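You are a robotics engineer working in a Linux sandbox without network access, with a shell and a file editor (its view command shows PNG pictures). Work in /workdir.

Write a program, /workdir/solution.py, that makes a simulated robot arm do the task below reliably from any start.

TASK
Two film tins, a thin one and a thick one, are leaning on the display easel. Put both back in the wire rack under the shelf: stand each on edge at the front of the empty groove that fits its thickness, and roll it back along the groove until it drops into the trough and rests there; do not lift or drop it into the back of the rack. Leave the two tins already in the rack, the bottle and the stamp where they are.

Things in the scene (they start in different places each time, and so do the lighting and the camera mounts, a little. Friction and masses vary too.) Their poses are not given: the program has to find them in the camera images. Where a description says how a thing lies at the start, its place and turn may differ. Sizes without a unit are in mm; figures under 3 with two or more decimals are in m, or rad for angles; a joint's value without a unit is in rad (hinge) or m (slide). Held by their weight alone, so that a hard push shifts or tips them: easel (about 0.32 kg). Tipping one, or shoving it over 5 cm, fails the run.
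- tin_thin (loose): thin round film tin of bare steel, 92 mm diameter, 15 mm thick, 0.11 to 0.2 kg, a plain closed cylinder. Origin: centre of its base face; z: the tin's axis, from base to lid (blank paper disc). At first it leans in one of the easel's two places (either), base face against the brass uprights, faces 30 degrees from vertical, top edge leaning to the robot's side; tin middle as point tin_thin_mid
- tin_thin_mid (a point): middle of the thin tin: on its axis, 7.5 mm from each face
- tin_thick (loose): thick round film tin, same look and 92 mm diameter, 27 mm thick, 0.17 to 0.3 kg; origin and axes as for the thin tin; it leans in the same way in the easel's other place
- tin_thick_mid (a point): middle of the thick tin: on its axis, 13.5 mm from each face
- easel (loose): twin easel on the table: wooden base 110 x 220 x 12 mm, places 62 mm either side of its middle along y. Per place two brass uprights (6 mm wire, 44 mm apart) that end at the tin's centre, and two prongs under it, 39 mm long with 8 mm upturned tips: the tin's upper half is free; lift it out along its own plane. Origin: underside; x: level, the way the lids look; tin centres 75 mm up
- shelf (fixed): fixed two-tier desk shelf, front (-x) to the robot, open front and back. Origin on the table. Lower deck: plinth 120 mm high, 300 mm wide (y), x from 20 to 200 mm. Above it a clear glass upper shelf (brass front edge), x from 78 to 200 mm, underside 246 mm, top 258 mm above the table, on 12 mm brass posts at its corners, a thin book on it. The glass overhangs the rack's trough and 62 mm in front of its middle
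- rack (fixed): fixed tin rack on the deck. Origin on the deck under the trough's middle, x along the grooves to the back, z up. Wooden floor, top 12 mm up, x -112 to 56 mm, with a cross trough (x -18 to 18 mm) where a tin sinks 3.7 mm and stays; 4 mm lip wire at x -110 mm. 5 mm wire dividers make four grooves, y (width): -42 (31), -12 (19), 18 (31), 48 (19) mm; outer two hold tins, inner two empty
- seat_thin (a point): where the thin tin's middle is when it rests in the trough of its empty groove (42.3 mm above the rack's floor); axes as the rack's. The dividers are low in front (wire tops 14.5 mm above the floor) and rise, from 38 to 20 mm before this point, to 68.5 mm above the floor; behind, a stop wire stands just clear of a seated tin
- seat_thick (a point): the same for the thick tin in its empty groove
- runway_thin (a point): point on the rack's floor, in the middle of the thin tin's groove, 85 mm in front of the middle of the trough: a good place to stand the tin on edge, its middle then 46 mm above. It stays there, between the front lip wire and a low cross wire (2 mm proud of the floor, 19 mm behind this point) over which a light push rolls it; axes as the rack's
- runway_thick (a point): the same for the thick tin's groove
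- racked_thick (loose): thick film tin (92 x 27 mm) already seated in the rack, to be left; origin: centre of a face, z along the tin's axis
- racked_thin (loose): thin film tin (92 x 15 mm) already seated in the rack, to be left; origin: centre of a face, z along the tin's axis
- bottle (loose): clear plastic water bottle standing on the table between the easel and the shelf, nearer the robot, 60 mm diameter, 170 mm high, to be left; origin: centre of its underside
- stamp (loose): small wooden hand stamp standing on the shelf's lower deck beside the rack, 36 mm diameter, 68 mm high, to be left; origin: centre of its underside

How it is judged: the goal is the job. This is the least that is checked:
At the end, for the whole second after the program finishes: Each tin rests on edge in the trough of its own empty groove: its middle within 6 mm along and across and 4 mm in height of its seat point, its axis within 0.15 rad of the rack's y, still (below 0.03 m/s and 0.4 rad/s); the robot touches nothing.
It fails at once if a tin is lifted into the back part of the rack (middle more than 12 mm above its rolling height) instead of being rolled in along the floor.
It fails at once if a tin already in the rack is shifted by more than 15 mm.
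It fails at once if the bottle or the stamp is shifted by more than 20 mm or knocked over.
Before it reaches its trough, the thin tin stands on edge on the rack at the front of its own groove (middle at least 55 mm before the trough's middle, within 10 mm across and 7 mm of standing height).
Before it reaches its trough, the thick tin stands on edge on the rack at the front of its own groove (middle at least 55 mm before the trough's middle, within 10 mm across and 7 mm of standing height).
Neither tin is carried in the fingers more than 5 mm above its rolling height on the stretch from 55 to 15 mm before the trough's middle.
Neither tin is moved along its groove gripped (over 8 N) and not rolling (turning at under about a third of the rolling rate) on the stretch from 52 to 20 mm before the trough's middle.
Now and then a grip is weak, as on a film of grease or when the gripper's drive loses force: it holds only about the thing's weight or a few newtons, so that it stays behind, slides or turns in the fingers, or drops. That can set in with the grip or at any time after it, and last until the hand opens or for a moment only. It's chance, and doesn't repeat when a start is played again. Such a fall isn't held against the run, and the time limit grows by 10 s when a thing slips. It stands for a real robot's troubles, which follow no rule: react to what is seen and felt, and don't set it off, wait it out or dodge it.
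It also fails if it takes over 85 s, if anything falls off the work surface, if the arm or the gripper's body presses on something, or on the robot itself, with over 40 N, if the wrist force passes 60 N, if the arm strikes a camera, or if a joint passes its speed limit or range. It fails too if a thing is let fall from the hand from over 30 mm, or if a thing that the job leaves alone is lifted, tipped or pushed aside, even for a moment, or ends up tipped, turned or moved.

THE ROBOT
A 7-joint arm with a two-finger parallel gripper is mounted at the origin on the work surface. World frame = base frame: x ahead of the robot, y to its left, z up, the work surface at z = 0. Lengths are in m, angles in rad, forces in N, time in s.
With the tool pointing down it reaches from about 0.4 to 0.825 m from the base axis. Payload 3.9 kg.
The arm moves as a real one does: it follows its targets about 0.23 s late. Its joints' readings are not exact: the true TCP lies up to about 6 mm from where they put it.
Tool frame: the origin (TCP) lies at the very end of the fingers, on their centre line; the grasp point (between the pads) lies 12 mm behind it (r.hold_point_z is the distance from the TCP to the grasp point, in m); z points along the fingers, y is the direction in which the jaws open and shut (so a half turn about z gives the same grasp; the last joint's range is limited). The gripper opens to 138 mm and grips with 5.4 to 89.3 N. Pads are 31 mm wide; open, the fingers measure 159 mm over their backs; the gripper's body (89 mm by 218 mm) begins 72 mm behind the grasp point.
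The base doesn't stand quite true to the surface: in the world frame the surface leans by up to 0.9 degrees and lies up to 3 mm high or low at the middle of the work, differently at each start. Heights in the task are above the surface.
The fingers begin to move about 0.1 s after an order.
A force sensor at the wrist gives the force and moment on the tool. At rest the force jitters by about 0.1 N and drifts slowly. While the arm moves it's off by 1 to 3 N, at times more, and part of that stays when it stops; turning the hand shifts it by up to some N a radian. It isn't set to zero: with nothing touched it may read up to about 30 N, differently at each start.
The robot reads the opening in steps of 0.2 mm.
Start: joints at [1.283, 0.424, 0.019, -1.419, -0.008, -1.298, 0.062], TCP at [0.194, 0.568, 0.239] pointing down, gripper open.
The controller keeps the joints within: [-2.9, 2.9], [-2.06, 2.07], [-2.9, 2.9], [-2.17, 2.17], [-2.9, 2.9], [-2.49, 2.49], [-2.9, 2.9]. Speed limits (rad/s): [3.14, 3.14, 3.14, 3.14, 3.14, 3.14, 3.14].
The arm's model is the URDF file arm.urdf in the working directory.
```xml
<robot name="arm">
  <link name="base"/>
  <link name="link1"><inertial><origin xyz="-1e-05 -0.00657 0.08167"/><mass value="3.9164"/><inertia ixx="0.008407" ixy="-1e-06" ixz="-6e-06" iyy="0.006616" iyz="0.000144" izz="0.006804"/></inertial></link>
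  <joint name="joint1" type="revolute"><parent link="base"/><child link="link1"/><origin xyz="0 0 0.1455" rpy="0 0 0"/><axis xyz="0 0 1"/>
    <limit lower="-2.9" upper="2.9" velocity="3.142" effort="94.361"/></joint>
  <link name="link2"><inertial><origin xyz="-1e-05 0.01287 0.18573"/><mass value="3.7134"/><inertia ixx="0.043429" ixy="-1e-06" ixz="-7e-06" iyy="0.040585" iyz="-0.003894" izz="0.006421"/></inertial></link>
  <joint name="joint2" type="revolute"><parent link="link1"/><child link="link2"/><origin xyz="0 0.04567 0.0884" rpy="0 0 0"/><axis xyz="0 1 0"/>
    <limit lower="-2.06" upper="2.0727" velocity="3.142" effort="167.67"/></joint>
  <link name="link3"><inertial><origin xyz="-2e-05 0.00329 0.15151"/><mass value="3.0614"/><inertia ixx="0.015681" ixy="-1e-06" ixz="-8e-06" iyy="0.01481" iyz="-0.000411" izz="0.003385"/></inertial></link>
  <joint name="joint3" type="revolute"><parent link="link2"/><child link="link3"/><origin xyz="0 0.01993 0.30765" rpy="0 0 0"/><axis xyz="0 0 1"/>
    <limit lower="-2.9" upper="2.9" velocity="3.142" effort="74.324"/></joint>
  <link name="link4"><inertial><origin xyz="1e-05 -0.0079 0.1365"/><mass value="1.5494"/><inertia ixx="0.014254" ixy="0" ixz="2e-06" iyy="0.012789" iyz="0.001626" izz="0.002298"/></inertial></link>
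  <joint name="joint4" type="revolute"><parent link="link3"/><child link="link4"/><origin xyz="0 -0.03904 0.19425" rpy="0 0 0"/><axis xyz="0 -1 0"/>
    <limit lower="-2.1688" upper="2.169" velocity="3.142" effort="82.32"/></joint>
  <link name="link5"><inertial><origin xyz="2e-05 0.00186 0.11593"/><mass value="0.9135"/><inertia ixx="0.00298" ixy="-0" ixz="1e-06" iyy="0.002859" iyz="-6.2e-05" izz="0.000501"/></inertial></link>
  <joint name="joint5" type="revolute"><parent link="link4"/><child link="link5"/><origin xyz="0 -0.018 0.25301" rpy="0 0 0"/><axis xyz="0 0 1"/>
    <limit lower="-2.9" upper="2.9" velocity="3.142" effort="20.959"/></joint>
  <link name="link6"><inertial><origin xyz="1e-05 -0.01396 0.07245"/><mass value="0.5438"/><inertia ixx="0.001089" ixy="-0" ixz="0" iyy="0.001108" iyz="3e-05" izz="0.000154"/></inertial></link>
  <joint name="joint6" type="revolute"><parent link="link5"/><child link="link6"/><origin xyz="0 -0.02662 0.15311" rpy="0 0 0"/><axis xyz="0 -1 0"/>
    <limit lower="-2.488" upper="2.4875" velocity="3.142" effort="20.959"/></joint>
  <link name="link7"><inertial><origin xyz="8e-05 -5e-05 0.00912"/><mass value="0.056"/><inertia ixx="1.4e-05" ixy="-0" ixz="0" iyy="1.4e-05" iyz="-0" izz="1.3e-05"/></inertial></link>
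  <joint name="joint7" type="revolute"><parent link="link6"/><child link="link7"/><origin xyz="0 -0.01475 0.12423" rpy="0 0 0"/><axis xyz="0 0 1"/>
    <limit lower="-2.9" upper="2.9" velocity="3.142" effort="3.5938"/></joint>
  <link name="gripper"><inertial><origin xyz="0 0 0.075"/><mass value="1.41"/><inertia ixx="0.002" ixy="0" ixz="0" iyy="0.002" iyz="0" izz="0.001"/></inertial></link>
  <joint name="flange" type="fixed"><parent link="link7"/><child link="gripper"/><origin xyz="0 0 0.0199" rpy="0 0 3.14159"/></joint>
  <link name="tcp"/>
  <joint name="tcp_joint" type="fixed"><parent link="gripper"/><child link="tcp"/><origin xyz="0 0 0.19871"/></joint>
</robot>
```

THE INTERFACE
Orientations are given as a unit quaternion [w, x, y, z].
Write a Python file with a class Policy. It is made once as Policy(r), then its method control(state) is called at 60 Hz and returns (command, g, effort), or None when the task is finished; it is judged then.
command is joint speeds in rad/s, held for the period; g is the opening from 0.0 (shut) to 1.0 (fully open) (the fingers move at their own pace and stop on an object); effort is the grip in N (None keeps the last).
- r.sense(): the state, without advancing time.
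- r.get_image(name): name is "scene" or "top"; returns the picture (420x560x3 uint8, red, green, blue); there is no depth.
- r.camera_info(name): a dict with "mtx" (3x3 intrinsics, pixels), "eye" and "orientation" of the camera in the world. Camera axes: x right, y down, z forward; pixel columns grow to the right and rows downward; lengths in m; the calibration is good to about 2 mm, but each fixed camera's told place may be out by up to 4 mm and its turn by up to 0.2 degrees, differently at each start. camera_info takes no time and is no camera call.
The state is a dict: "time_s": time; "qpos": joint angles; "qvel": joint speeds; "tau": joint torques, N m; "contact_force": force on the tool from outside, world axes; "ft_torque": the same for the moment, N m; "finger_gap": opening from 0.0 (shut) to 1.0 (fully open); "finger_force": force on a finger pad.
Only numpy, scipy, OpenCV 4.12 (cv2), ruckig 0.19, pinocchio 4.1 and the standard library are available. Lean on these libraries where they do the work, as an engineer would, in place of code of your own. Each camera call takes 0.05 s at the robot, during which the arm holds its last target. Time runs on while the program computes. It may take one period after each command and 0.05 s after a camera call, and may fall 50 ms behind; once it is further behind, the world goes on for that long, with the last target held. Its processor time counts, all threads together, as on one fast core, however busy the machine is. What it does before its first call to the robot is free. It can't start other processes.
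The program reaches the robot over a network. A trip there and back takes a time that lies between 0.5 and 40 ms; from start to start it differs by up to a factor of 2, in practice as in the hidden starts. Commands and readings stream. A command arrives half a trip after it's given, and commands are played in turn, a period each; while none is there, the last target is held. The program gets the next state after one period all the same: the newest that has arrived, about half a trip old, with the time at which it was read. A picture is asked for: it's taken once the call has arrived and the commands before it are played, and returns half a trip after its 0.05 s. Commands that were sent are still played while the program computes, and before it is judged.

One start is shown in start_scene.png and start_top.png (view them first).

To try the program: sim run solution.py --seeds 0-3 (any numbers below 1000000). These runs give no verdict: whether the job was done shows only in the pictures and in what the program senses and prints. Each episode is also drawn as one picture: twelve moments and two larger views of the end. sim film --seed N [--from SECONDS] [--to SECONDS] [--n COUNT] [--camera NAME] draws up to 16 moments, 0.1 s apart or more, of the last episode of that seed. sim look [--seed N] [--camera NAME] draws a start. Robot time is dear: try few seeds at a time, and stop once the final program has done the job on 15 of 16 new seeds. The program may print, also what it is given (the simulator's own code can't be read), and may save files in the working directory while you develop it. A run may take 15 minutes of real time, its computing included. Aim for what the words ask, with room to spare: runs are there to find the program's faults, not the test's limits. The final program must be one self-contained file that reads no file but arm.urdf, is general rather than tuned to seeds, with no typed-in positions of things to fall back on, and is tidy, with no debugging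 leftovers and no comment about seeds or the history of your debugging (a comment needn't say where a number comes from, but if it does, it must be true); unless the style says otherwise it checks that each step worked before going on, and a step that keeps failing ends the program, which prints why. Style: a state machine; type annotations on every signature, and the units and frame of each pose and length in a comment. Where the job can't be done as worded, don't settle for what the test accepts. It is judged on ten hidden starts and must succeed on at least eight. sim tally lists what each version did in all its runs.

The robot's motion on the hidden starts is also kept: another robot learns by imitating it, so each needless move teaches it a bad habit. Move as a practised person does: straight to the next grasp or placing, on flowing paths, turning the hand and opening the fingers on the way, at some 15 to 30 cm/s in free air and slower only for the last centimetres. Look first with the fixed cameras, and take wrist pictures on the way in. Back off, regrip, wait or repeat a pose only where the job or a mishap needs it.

View /workdir/start_scene.png

View /workdir/start_top.png

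```bash
cd /workdir; ls -la; cat arm.urdf; sim --help; sim run --help; sim look --help; sim film --help; nproc; python3 -V
```

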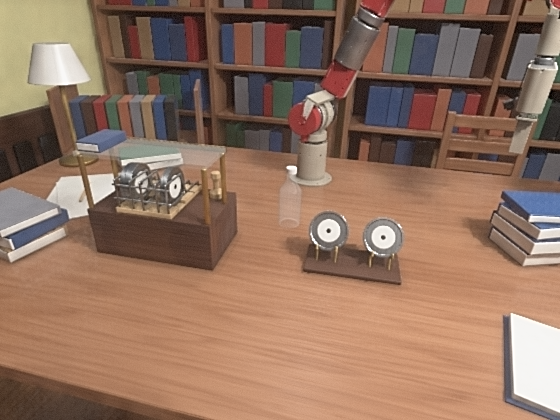

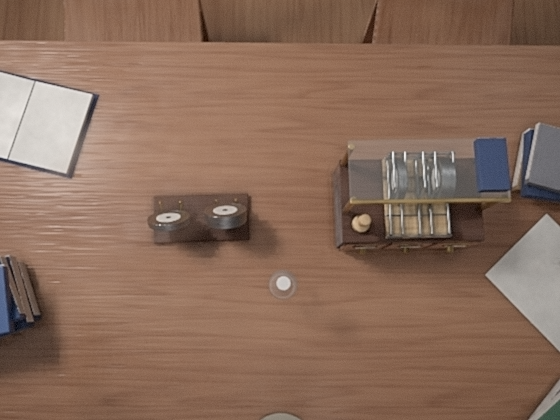

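```text
total 664
drwxr-xr-x  3 agent agent   4096 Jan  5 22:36 .
drwxr-xr-x 23 root  root    4096 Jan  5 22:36 ..
-rw-r--r--  1 agent agent   3475 Jan  1  1970 arm.urdf
drwxr-xr-x  2 agent agent   4096 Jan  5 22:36 pics
-rw-r--r--  1 agent agent 352698 Jan  1  1970 start_scene.png
-rw-r--r--  1 agent agent 305065 Jan  1  1970 start_top.png
<robot name="arm">
  <link name="base"/>
  <link name="link1"><inertial><origin xyz="-1e-05 -0.00657 0.08167"/><mass value="3.9164"/><inertia ixx="0.008407" ixy="-1e-06" ixz="-6e-06" iyy="0.006616" iyz="0.000144" izz="0.006804"/></inertial></link>
  <joint name="joint1" type="revolute"><parent link="base"/><child link="link1"/><origin xyz="0 0 0.1455" rpy="0 0 0"/><axis xyz="0 0 1"/>
    <limit lower="-2.9" upper="2.9" velocity="3.142" effort="94.361"/></joint>
  <link name="link2"><inertial><origin xyz="-1e-05 0.01287 0.18573"/><mass value="3.7134"/><inertia ixx="0.043429" ixy="-1e-06" ixz="-7e-06" iyy="0.040585" iyz="-0.003894" izz="0.006421"/></inertial></link>
  <joint name="joint2" type="revolute"><parent link="link1"/><child link="link2"/><origin xyz="0 0.04567 0.0884" rpy="0 0 0"/><axis xyz="0 1 0"/>
    <limit lower="-2.06" upper="2.0727" velocity="3.142" effort="167.67"/></joint>
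  <link name="link3"><inertial><origin xyz="-2e-05 0.00329 0.15151"/><mass value="3.0614"/><inertia ixx="0.015681" ixy="-1e-06" ixz="-8e-06" iyy="0.01481" iyz="-0.000411" izz="0.003385"/></inertial></link>
  <joint name="joint3" type="revolute"><parent link="link2"/><child link="link3"/><origin xyz="0 0.01993 0.30765" rpy="0 0 0"/><axis xyz="0 0 1"/>
    <limit lower="-2.9" upper="2.9" velocity="3.142" effort="74.324"/></joint>
  <link name="link4"><inertial><origin xyz="1e-05 -0.0079 0.1365"/><mass value="1.5494"/><inertia ixx="0.014254" ixy="0" ixz="2e-06" iyy="0.012789" iyz="0.001626" izz="0.002298"/></inertial></link>
  <joint name="joint4" type="revolute"><parent link="link3"/><child link="link4"/><origin xyz="0 -0.03904 0.19425" rpy="0 0 0"/><axis xyz="0 -1 0"/>
    <limit lower="-2.1688" upper="2.169" velocity="3.142" effort="82.32"/></joint>
  <link name="link5"><inertial><origin xyz="2e-05 0.00186 0.11593"/><mass value="0.9135"/><inertia ixx="0.00298" ixy="-0" ixz="1e-06" iyy="0.002859" iyz="-6.2e-05" izz="0.000501"/></inertial></link>
  <joint name="joint5" type="revolute"><parent link="link4"/><child link="link5"/><origin xyz="0 -0.018 0.25301" rpy="0 0 0"/><axis xyz="0 0 1"/>
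    <limit lower="-2.9" upper="2.9" velocity="3.142" effort="20.959"/></joint>
  <link name="link6"><inertial><origin xyz="1e-05 -0.01396 0.07245"/><mass value="0.5438"/><inertia ixx="0.001089" ixy="-0" ixz="0" iyy="0.001108" iyz="3e-05" izz="0.000154"/></inertial></link>
  <joint name="joint6" type="revolute"><parent link="link5"/><child link="link6"/><origin xyz="0 -0.02662 0.15311" rpy="0 0 0"/><axis xyz="0 -1 0"/>
    <limit lower="-2.488" upper="2.4875" velocity="3.142" effort="20.959"/></joint>
  <link name="link7"><inertial><origin xyz="8e-05 -5e-05 0.00912"/><mass value="0.056"/><inertia ixx="1.4e-05" ixy="-0" ixz="0" iyy="1.4e-05" iyz="-0" izz="1.3e-05"/></inertial></link>
  <joint name="joint7" type="revolute"><parent link="link6"/><child link="link7"/><origin xyz="0 -0.01475 0.12423" rpy="0 0 0"/><axis xyz="0 0 1"/>
    <limit lower="-2.9" upper="2.9" velocity="3.142" effort="3.5938"/></joint>
  <link name="gripper"><inertial><origin xyz="0 0 0.075"/><mass value="1.41"/><inertia ixx="0.002" ixy="0" ixz="0" iyy="0.002" iyz="0" izz="0.001"/></inertial></link>
  <joint name="flange" type="fixed"><parent link="link7"/><child link="gripper"/><origin xyz="0 0 0.0199" rpy="0 0 3.14159"/></joint>
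  <link name="tcp"/>
  <joint name="tcp_joint" type="fixed"><parent link="gripper"/><child link="tcp"/><origin xyz="0 0 0.19871"/></joint>
</robot>usage: sim [-h] {run,look,film,tally} ...

positional arguments:
  {run,look,film,tally}

options:
  -h, --help            show this help message and exit
usage: sim run [-h] [--seeds SEEDS] [--film] program

positional arguments:
  program

options:
  -h, --help     show this help message and exit
  --seeds SEEDS
  --film
usage: sim look [-h] [--seed SEED] [--camera CAMERA]

options:
  -h, --help       show this help message and exit
  --seed SEED
  --camera CAMERA
usage: sim film [-h] [--seed SEED] [--from START] [--to STOP] [--n N]
                [--camera CAMERA]

options:
  -h, --help       show this help message and exit
  --seed SEED
  --from START
  --to STOP
  --n N
  --camera CAMERA
4
Python 3.13.15
```

```bash
cd /workdir; mkdir -p data dev; cat > dev/cap.py <<'E'
import numpy as np, pickle, time, os
class Policy:
    def __init__(s,r):
        d={}
        for n in ("scene","top"):
            d[n]=[r.get_image(n) for _ in range(3)]; d[n+"_i"]=r.camera_info(n)
        d["s"]=r.sense()
        print(d["scene_i"],d["top_i"],d["s"],r.hold_point_z,[a for a in dir(r) if a[0]!='_'])
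        f="data/c_%d.pkl"%(abs(d["top_i"]["eye"][0])*1e6); print(f)
        pickle.dump(d,open(f,"wb"))
    def control(s,st): return None
E
time sim run dev/cap.py --seeds 0-7; ls data pics; sim look --seed 1
```

```text
seed 0: ran (1.62 s)
  peaks (forces smoothed over 0.04 s; joint_speed as a share of its limit): {'wrist_N': 0.23, 'joint_speed': 0.0}
  printed:
    {'mtx': array([[371.38939299,   0.        , 280.24923302],
           [  0.        , 371.38939299, 210.7440341 ],
           [  0.        ,   0.        ,   1.        ]]), 'eye': array([1.24878829, 0.15937727, 0.53073369]), 'orientation': array([-0.32907259,  0.54464925,  0.66601497, -0.38922036])} {'mtx': array([[539.94106416,   0.        , 275.9417633 ],
           [  0.        , 539.94106416, 206.02641135],
           [  0.        ,   0.        ,   1.        ]]), 'eye': array([3.23894712e-01, 7.15223376e-04, 1.24997722e+00]), 'orientation': array([ 0.06231981, -0.70226333,  0.70679356, -0.05818354])} {'time_s': 0.325, 'qpos': array([ 1.28597926,  0.42428835,  0.02613978, -1.42802998, -0.00337807,
           -1.29465396,  0.05924028]), 'qvel': array([ 1.61119643e-04,  6.13211429e-04,  8.25262682e-04,  3.18434477e-05,
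           -5.57674229e-04,  8.63371278e-04, -1.80672619e-04]), 'tau': array([-3.38203420e-02, -4.23765592e+01, -9.76309176e-01,  1.22100056e+01,
           -9.03720481e-01, -1.71465410e-01,  2.21977378e-02]), 'contact_force': array([ 2.68926582,  5.33809437, -8.43440694]), 'ft_torque': array([ 0.14372739, -0.16327293, -0.05506046]), 'finger_force': 0.0, 'finger_gap': 1.0003924989097253} 0.0115 ['PlanningError', 'camera_info', 'get_image', 'hold_point_z', 'sense']
    data/c_323894.pkl
seed 1: ran (1.62 s)
  peaks (forces smoothed over 0.04 s; joint_speed as a share of its limit): {'wrist_N': 0.8, 'joint_speed': 0.01}
  printed:
    {'mtx': array([[371.38939299,   0.        , 280.24923302],
           [  0.        , 371.38939299, 210.7440341 ],
           [  0.        ,   0.        ,   1.        ]]), 'eye': array([1.25660136, 0.14220452, 0.48114686]), 'orientation': array([-0.3480435 ,  0.55154199,  0.64468367, -0.39881089])} {'mtx': array([[539.94106416,   0.        , 275.9417633 ],
           [  0.        , 539.94106416, 206.02641135],
           [  0.        ,   0.        ,   1.        ]]), 'eye': array([0.32433382, 0.02201447, 1.27230073]), 'orientation': array([ 0.05900364, -0.69751839,  0.71170633, -0.05882832])} {'time_s': 0.325, 'qpos': array([ 1.28753692,  0.42431534,  0.02617689, -1.41959865, -0.00320293,
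           -1.29574556,  0.05807925]), 'qvel': array([-0.00497961,  0.0013845 , -0.00169519, -0.00014106, -0.00106012,
            0.00043986,  0.00239665]), 'tau': array([-4.78446312e-01, -4.20277108e+01, -1.81524998e+00,  1.95932447e+01,
           -9.44583090e-01, -3.01515206e-02,  5.16092257e-03]), 'contact_force': array([-0.00546201, -4.40051472, -2.25765008]), 'ft_torque': array([-0.03406231,  0.09555583, -0.05253736]), 'finger_force': 0.0, 'finger_gap': 1.0003924989097253} 0.0115 ['PlanningError', 'camera_info', 'get_image', 'hold_point_z', 'sense']
    data/c_324333.pkl
seed 2: ran (1.63 s)
  peaks (forces smoothed over 0.04 s; joint_speed as a share of its limit): {'wrist_N': 0.58, 'joint_speed': 0.01}
  printed:
    {'mtx': array([[371.38939299,   0.        , 280.24923302],
           [  0.        , 371.38939299, 210.7440341 ],
           [  0.        ,   0.        ,   1.        ]]), 'eye': array([1.26723054, 0.16297729, 0.51773529]), 'orientation': array([-0.32101593,  0.54519678,  0.66219479, -0.40150629])} {'mtx': array([[539.94106416,   0.        , 275.9417633 ],
           [  0.        , 539.94106416, 206.02641135],
           [  0.        ,   0.        ,   1.        ]]), 'eye': array([0.31485611, 0.02563692, 1.27211034]), 'orientation': array([-0.05649798,  0.71003349, -0.69859111,  0.06805059])} {'time_s': 0.3333, 'qpos': array([ 1.28152987,  0.4340203 ,  0.0261482 , -1.41974853, -0.00340273,
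           -1.2942269 ,  0.05889321]), 'qvel': array([-2.92363993e-04,  4.69571859e-03,  1.46091635e-03, -2.59218463e-04,
           -1.36762395e-05,  4.80973352e-03, -2.27830544e-04]), 'tau': array([ 8.01425751e-05, -2.85805329e+01, -1.02574389e+00,  1.98021278e+01,
           -8.92377174e-01, -2.39318555e-02,  7.86118702e-03]), 'contact_force': array([ 0.02123002, -2.03998258, -7.98279651]), 'ft_torque': array([ 0.06869425,  0.09019367, -0.03831513]), 'finger_force': 0.0, 'finger_gap': 1.0003924989097253} 0.0115 ['PlanningError', 'camera_info', 'get_image', 'hold_point_z', 'sense']
    data/c_314856.pkl
seed 3: ran (1.64 s)
  peaks (forces smoothed over 0.04 s; joint_speed as a share of its limit): {'wrist_N': 0.81, 'joint_speed': 0.01}
  printed:
    {'mtx': array([[371.38939299,   0.        , 280.24923302],
           [  0.        , 371.38939299, 210.7440341 ],
           [  0.        ,   0.        ,   1.        ]]), 'eye': array([1.25942411, 0.1502117 , 0.52536607]), 'orientation': array([-0.3226367 ,  0.55154336,  0.66197591, -0.3917823 ])} {'mtx': array([[539.94106416,   0.        , 275.9417633 ],
           [  0.        , 539.94106416, 206.02641135],
           [  0.        ,   0.        ,   1.        ]]), 'eye': array([0.3125419, 0.0164664, 1.269241 ]), 'orientation': array([-0.06114606,  0.71266661, -0.696938  ,  0.05142844])} {'time_s': 0.3417, 'qpos': array([ 1.27777545,  0.43397779,  0.02581491, -1.41991285, -0.00357072,
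           -1.29474168,  0.06299667]), 'qvel': array([ 0.0002062 ,  0.00557098,  0.0006804 , -0.00351145,  0.00121384,
            0.00858451, -0.00110225]), 'tau': array([ 4.95169301e-01, -2.84180122e+01, -1.28217170e+00,  1.99527153e+01,
           -7.69142855e-01, -1.41182240e-01,  3.99972187e-06]), 'contact_force': array([ 2.04661497,  0.08286942, -0.34831348]), 'ft_torque': array([ 0.00216408, -0.02127143, -0.0144928 ]), 'finger_force': 0.0, 'finger_gap': 1.0003924989097253} 0.0115 ['PlanningError', 'camera_info', 'get_image', 'hold_point_z', 'sense']
    data/c_312541.pkl
seed 4: ran (1.62 s)
  peaks (forces smoothed over 0.04 s; joint_speed as a share of its limit): {'wrist_N': 0.78, 'joint_speed': 0.01}
  printed:
    {'mtx': array([[371.38939299,   0.        , 280.24923302],
           [  0.        , 371.38939299, 210.7440341 ],
           [  0.        ,   0.        ,   1.        ]]), 'eye': array([1.26947145, 0.17950364, 0.50977623]), 'orientation': array([-0.33700492,  0.54678036,  0.64863632, -0.40832566])} {'mtx': array([[539.94106416,   0.        , 275.9417633 ],
           [  0.        , 539.94106416, 206.02641135],
           [  0.        ,   0.        ,   1.        ]]), 'eye': array([0.3204411 , 0.01153596, 1.27901818]), 'orientation': array([-0.06496039,  0.70873167, -0.70019452,  0.0566322 ])} {'time_s': 0.325, 'qpos': array([ 1.28721382,  0.43386531,  0.02626873, -1.41950239, -0.00321766,
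           -1.2951219 ,  0.05762853]), 'qvel': array([ 0.0087486 ,  0.0040107 , -0.00063616,  0.00938759, -0.00262813,
            0.00963286, -0.00383368]), 'tau': array([-2.68242539e-01, -2.78925179e+01, -1.15666051e+00,  1.92706881e+01,
           -9.44564928e-01, -1.02308023e-01,  2.34239564e-02]), 'contact_force': array([-6.64428169, -0.57915725, -1.91265534]), 'ft_torque': array([-0.01304874,  0.23097886, -0.0717744 ]), 'finger_force': 0.0, 'finger_gap': 1.0003924989097253} 0.0115 ['PlanningError', 'camera_info', 'get_image', 'hold_point_z', 'sense']
    data/c_320441.pkl
seed 5: ran (1.64 s)
  peaks (forces smoothed over 0.04 s; joint_speed as a share of its limit): {'wrist_N': 0.04, 'joint_speed': 0.0}
  printed:
    {'mtx': array([[371.38939299,   0.        , 280.24923302],
           [  0.        , 371.38939299, 210.7440341 ],
           [  0.        ,   0.        ,   1.        ]]), 'eye': array([1.25416442, 0.14371122, 0.51433746]), 'orientation': array([-0.33988654,  0.53688538,  0.66591912, -0.39087461])} {'mtx': array([[539.94106416,   0.        , 275.9417633 ],
           [  0.        , 539.94106416, 206.02641135],
           [  0.        ,   0.        ,   1.        ]]), 'eye': array([0.31780351, 0.01721195, 1.26062149]), 'orientation': array([ 0.05684817, -0.69957865,  0.70972787, -0.06036843])} {'time_s': 0.3417, 'qpos': array([ 1.28699665,  0.42427576,  0.026138  , -1.41955315, -0.00309269,
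           -1.29406794,  0.06480722]), 'qvel': array([-0.00094395,  0.00030041, -0.00108471, -0.00050242,  0.0001828 ,
           -0.00024239, -0.00063888]), 'tau': array([-9.96932760e-02, -4.26028716e+01, -1.06357078e+00,  1.93985632e+01,
           -1.00845752e+00, -9.91554297e-02,  1.19050213e-02]), 'contact_force': array([ 1.11766879, -5.96056362, -1.07617196]), 'ft_torque': array([-0.35531663, -0.11232786,  0.25410498]), 'finger_force': 0.0, 'finger_gap': 1.0003924989097253} 0.0115 ['PlanningError', 'camera_info', 'get_image', 'hold_point_z', 'sense']
    data/c_317803.pkl
seed 6: ran (1.62 s)
  peaks (forces smoothed over 0.04 s; joint_speed as a share of its limit): {'wrist_N': 0.83, 'joint_speed': 0.01}
  printed:
    {'mtx': array([[371.38939299,   0.        , 280.24923302],
           [  0.        , 371.38939299, 210.7440341 ],
           [  0.        ,   0.        ,   1.        ]]), 'eye': array([1.25537699, 0.15496941, 0.51473186]), 'orientation': array([-0.33666546,  0.55070742,  0.65422718, -0.39416304])} {'mtx': array([[539.94106416,   0.        , 275.9417633 ],
           [  0.        , 539.94106416, 206.02641135],
           [  0.        ,   0.        ,   1.        ]]), 'eye': array([0.35902269, 0.00366855, 1.26639926]), 'orientation': array([-0.05103386,  0.70945533, -0.70110789,  0.05016379])} {'time_s': 0.325, 'qpos': array([ 1.28725578,  0.42427368,  0.02617753, -1.41954863, -0.0032059 ,
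           -1.29932951,  0.05703052]), 'qvel': array([ 0.00360524,  0.00052132,  0.0015615 , -0.0007361 , -0.00261113,
            0.00260107,  0.00123381]), 'tau': array([-4.13764362e-01, -4.20815493e+01, -1.13988350e+00,  1.95126222e+01,
           -1.01364373e+00, -5.51048541e-02,  1.24899217e-02]), 'contact_force': array([-1.91547243,  6.54968466,  0.599717  ]), 'ft_torque': array([0.16137107, 0.00384679, 0.05385064]), 'finger_force': 0.0, 'finger_gap': 1.0003924989097253} 0.0115 ['PlanningError', 'camera_info', 'get_image', 'hold_point_z', 'sense']
    data/c_359022.pkl
seed 7: ran (1.62 s)
  peaks (forces smoothed over 0.04 s; joint_speed as a share of its limit): {'wrist_N': 0.62, 'joint_speed': 0.01}
  printed:
    {'mtx': array([[371.38939299,   0.        , 280.24923302],
           [  0.        , 371.38939299, 210.7440341 ],
           [  0.        ,   0.        ,   1.        ]]), 'eye': array([1.23995295, 0.13895528, 0.49731544]), 'orientation': array([-0.32971343,  0.55184454,  0.65215317, -0.40181202])} {'mtx': array([[539.94106416,   0.        , 275.9417633 ],
           [  0.        , 539.94106416, 206.02641135],
           [  0.        ,   0.        ,   1.        ]]), 'eye': array([ 0.29702975, -0.0026689 ,  1.25327265]), 'orientation': array([-0.07605903,  0.71313375, -0.69452026,  0.0574186 ])} {'time_s': 0.325, 'qpos': array([ 1.27787619,  0.43401066,  0.02602113, -1.41973356, -0.00353417,
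           -1.29423517,  0.06051553]), 'qvel': array([0.0001895 , 0.00488263, 0.00118562, 0.00114869, 0.00057397,
           0.00474537, 0.00052393]), 'tau': array([ 1.79093827e-01, -2.87078528e+01, -8.99654841e-01,  1.97441850e+01,
           -8.34712085e-01, -6.92520388e-02, -5.02530556e-03]), 'contact_force': array([ 1.49425317, -4.82592496,  0.16068355]), 'ft_torque': array([-0.09503925, -0.02978049,  0.01311826]), 'finger_force': 0.0, 'finger_gap': 1.0003924989097253} 0.0115 ['PlanningError', 'camera_info', 'get_image', 'hold_point_z', 'sense']
    data/c_297029.pkl
8 run
data:
c_297029.pkl
c_312541.pkl
c_314856.pkl
c_317803.pkl
c_320441.pkl
c_323894.pkl
c_324333.pkl
c_359022.pkl

pics:
picture: /workdir/pics/look_1.png

real	0m8.306s
user	0m0.015s
sys	0m0.010s
```

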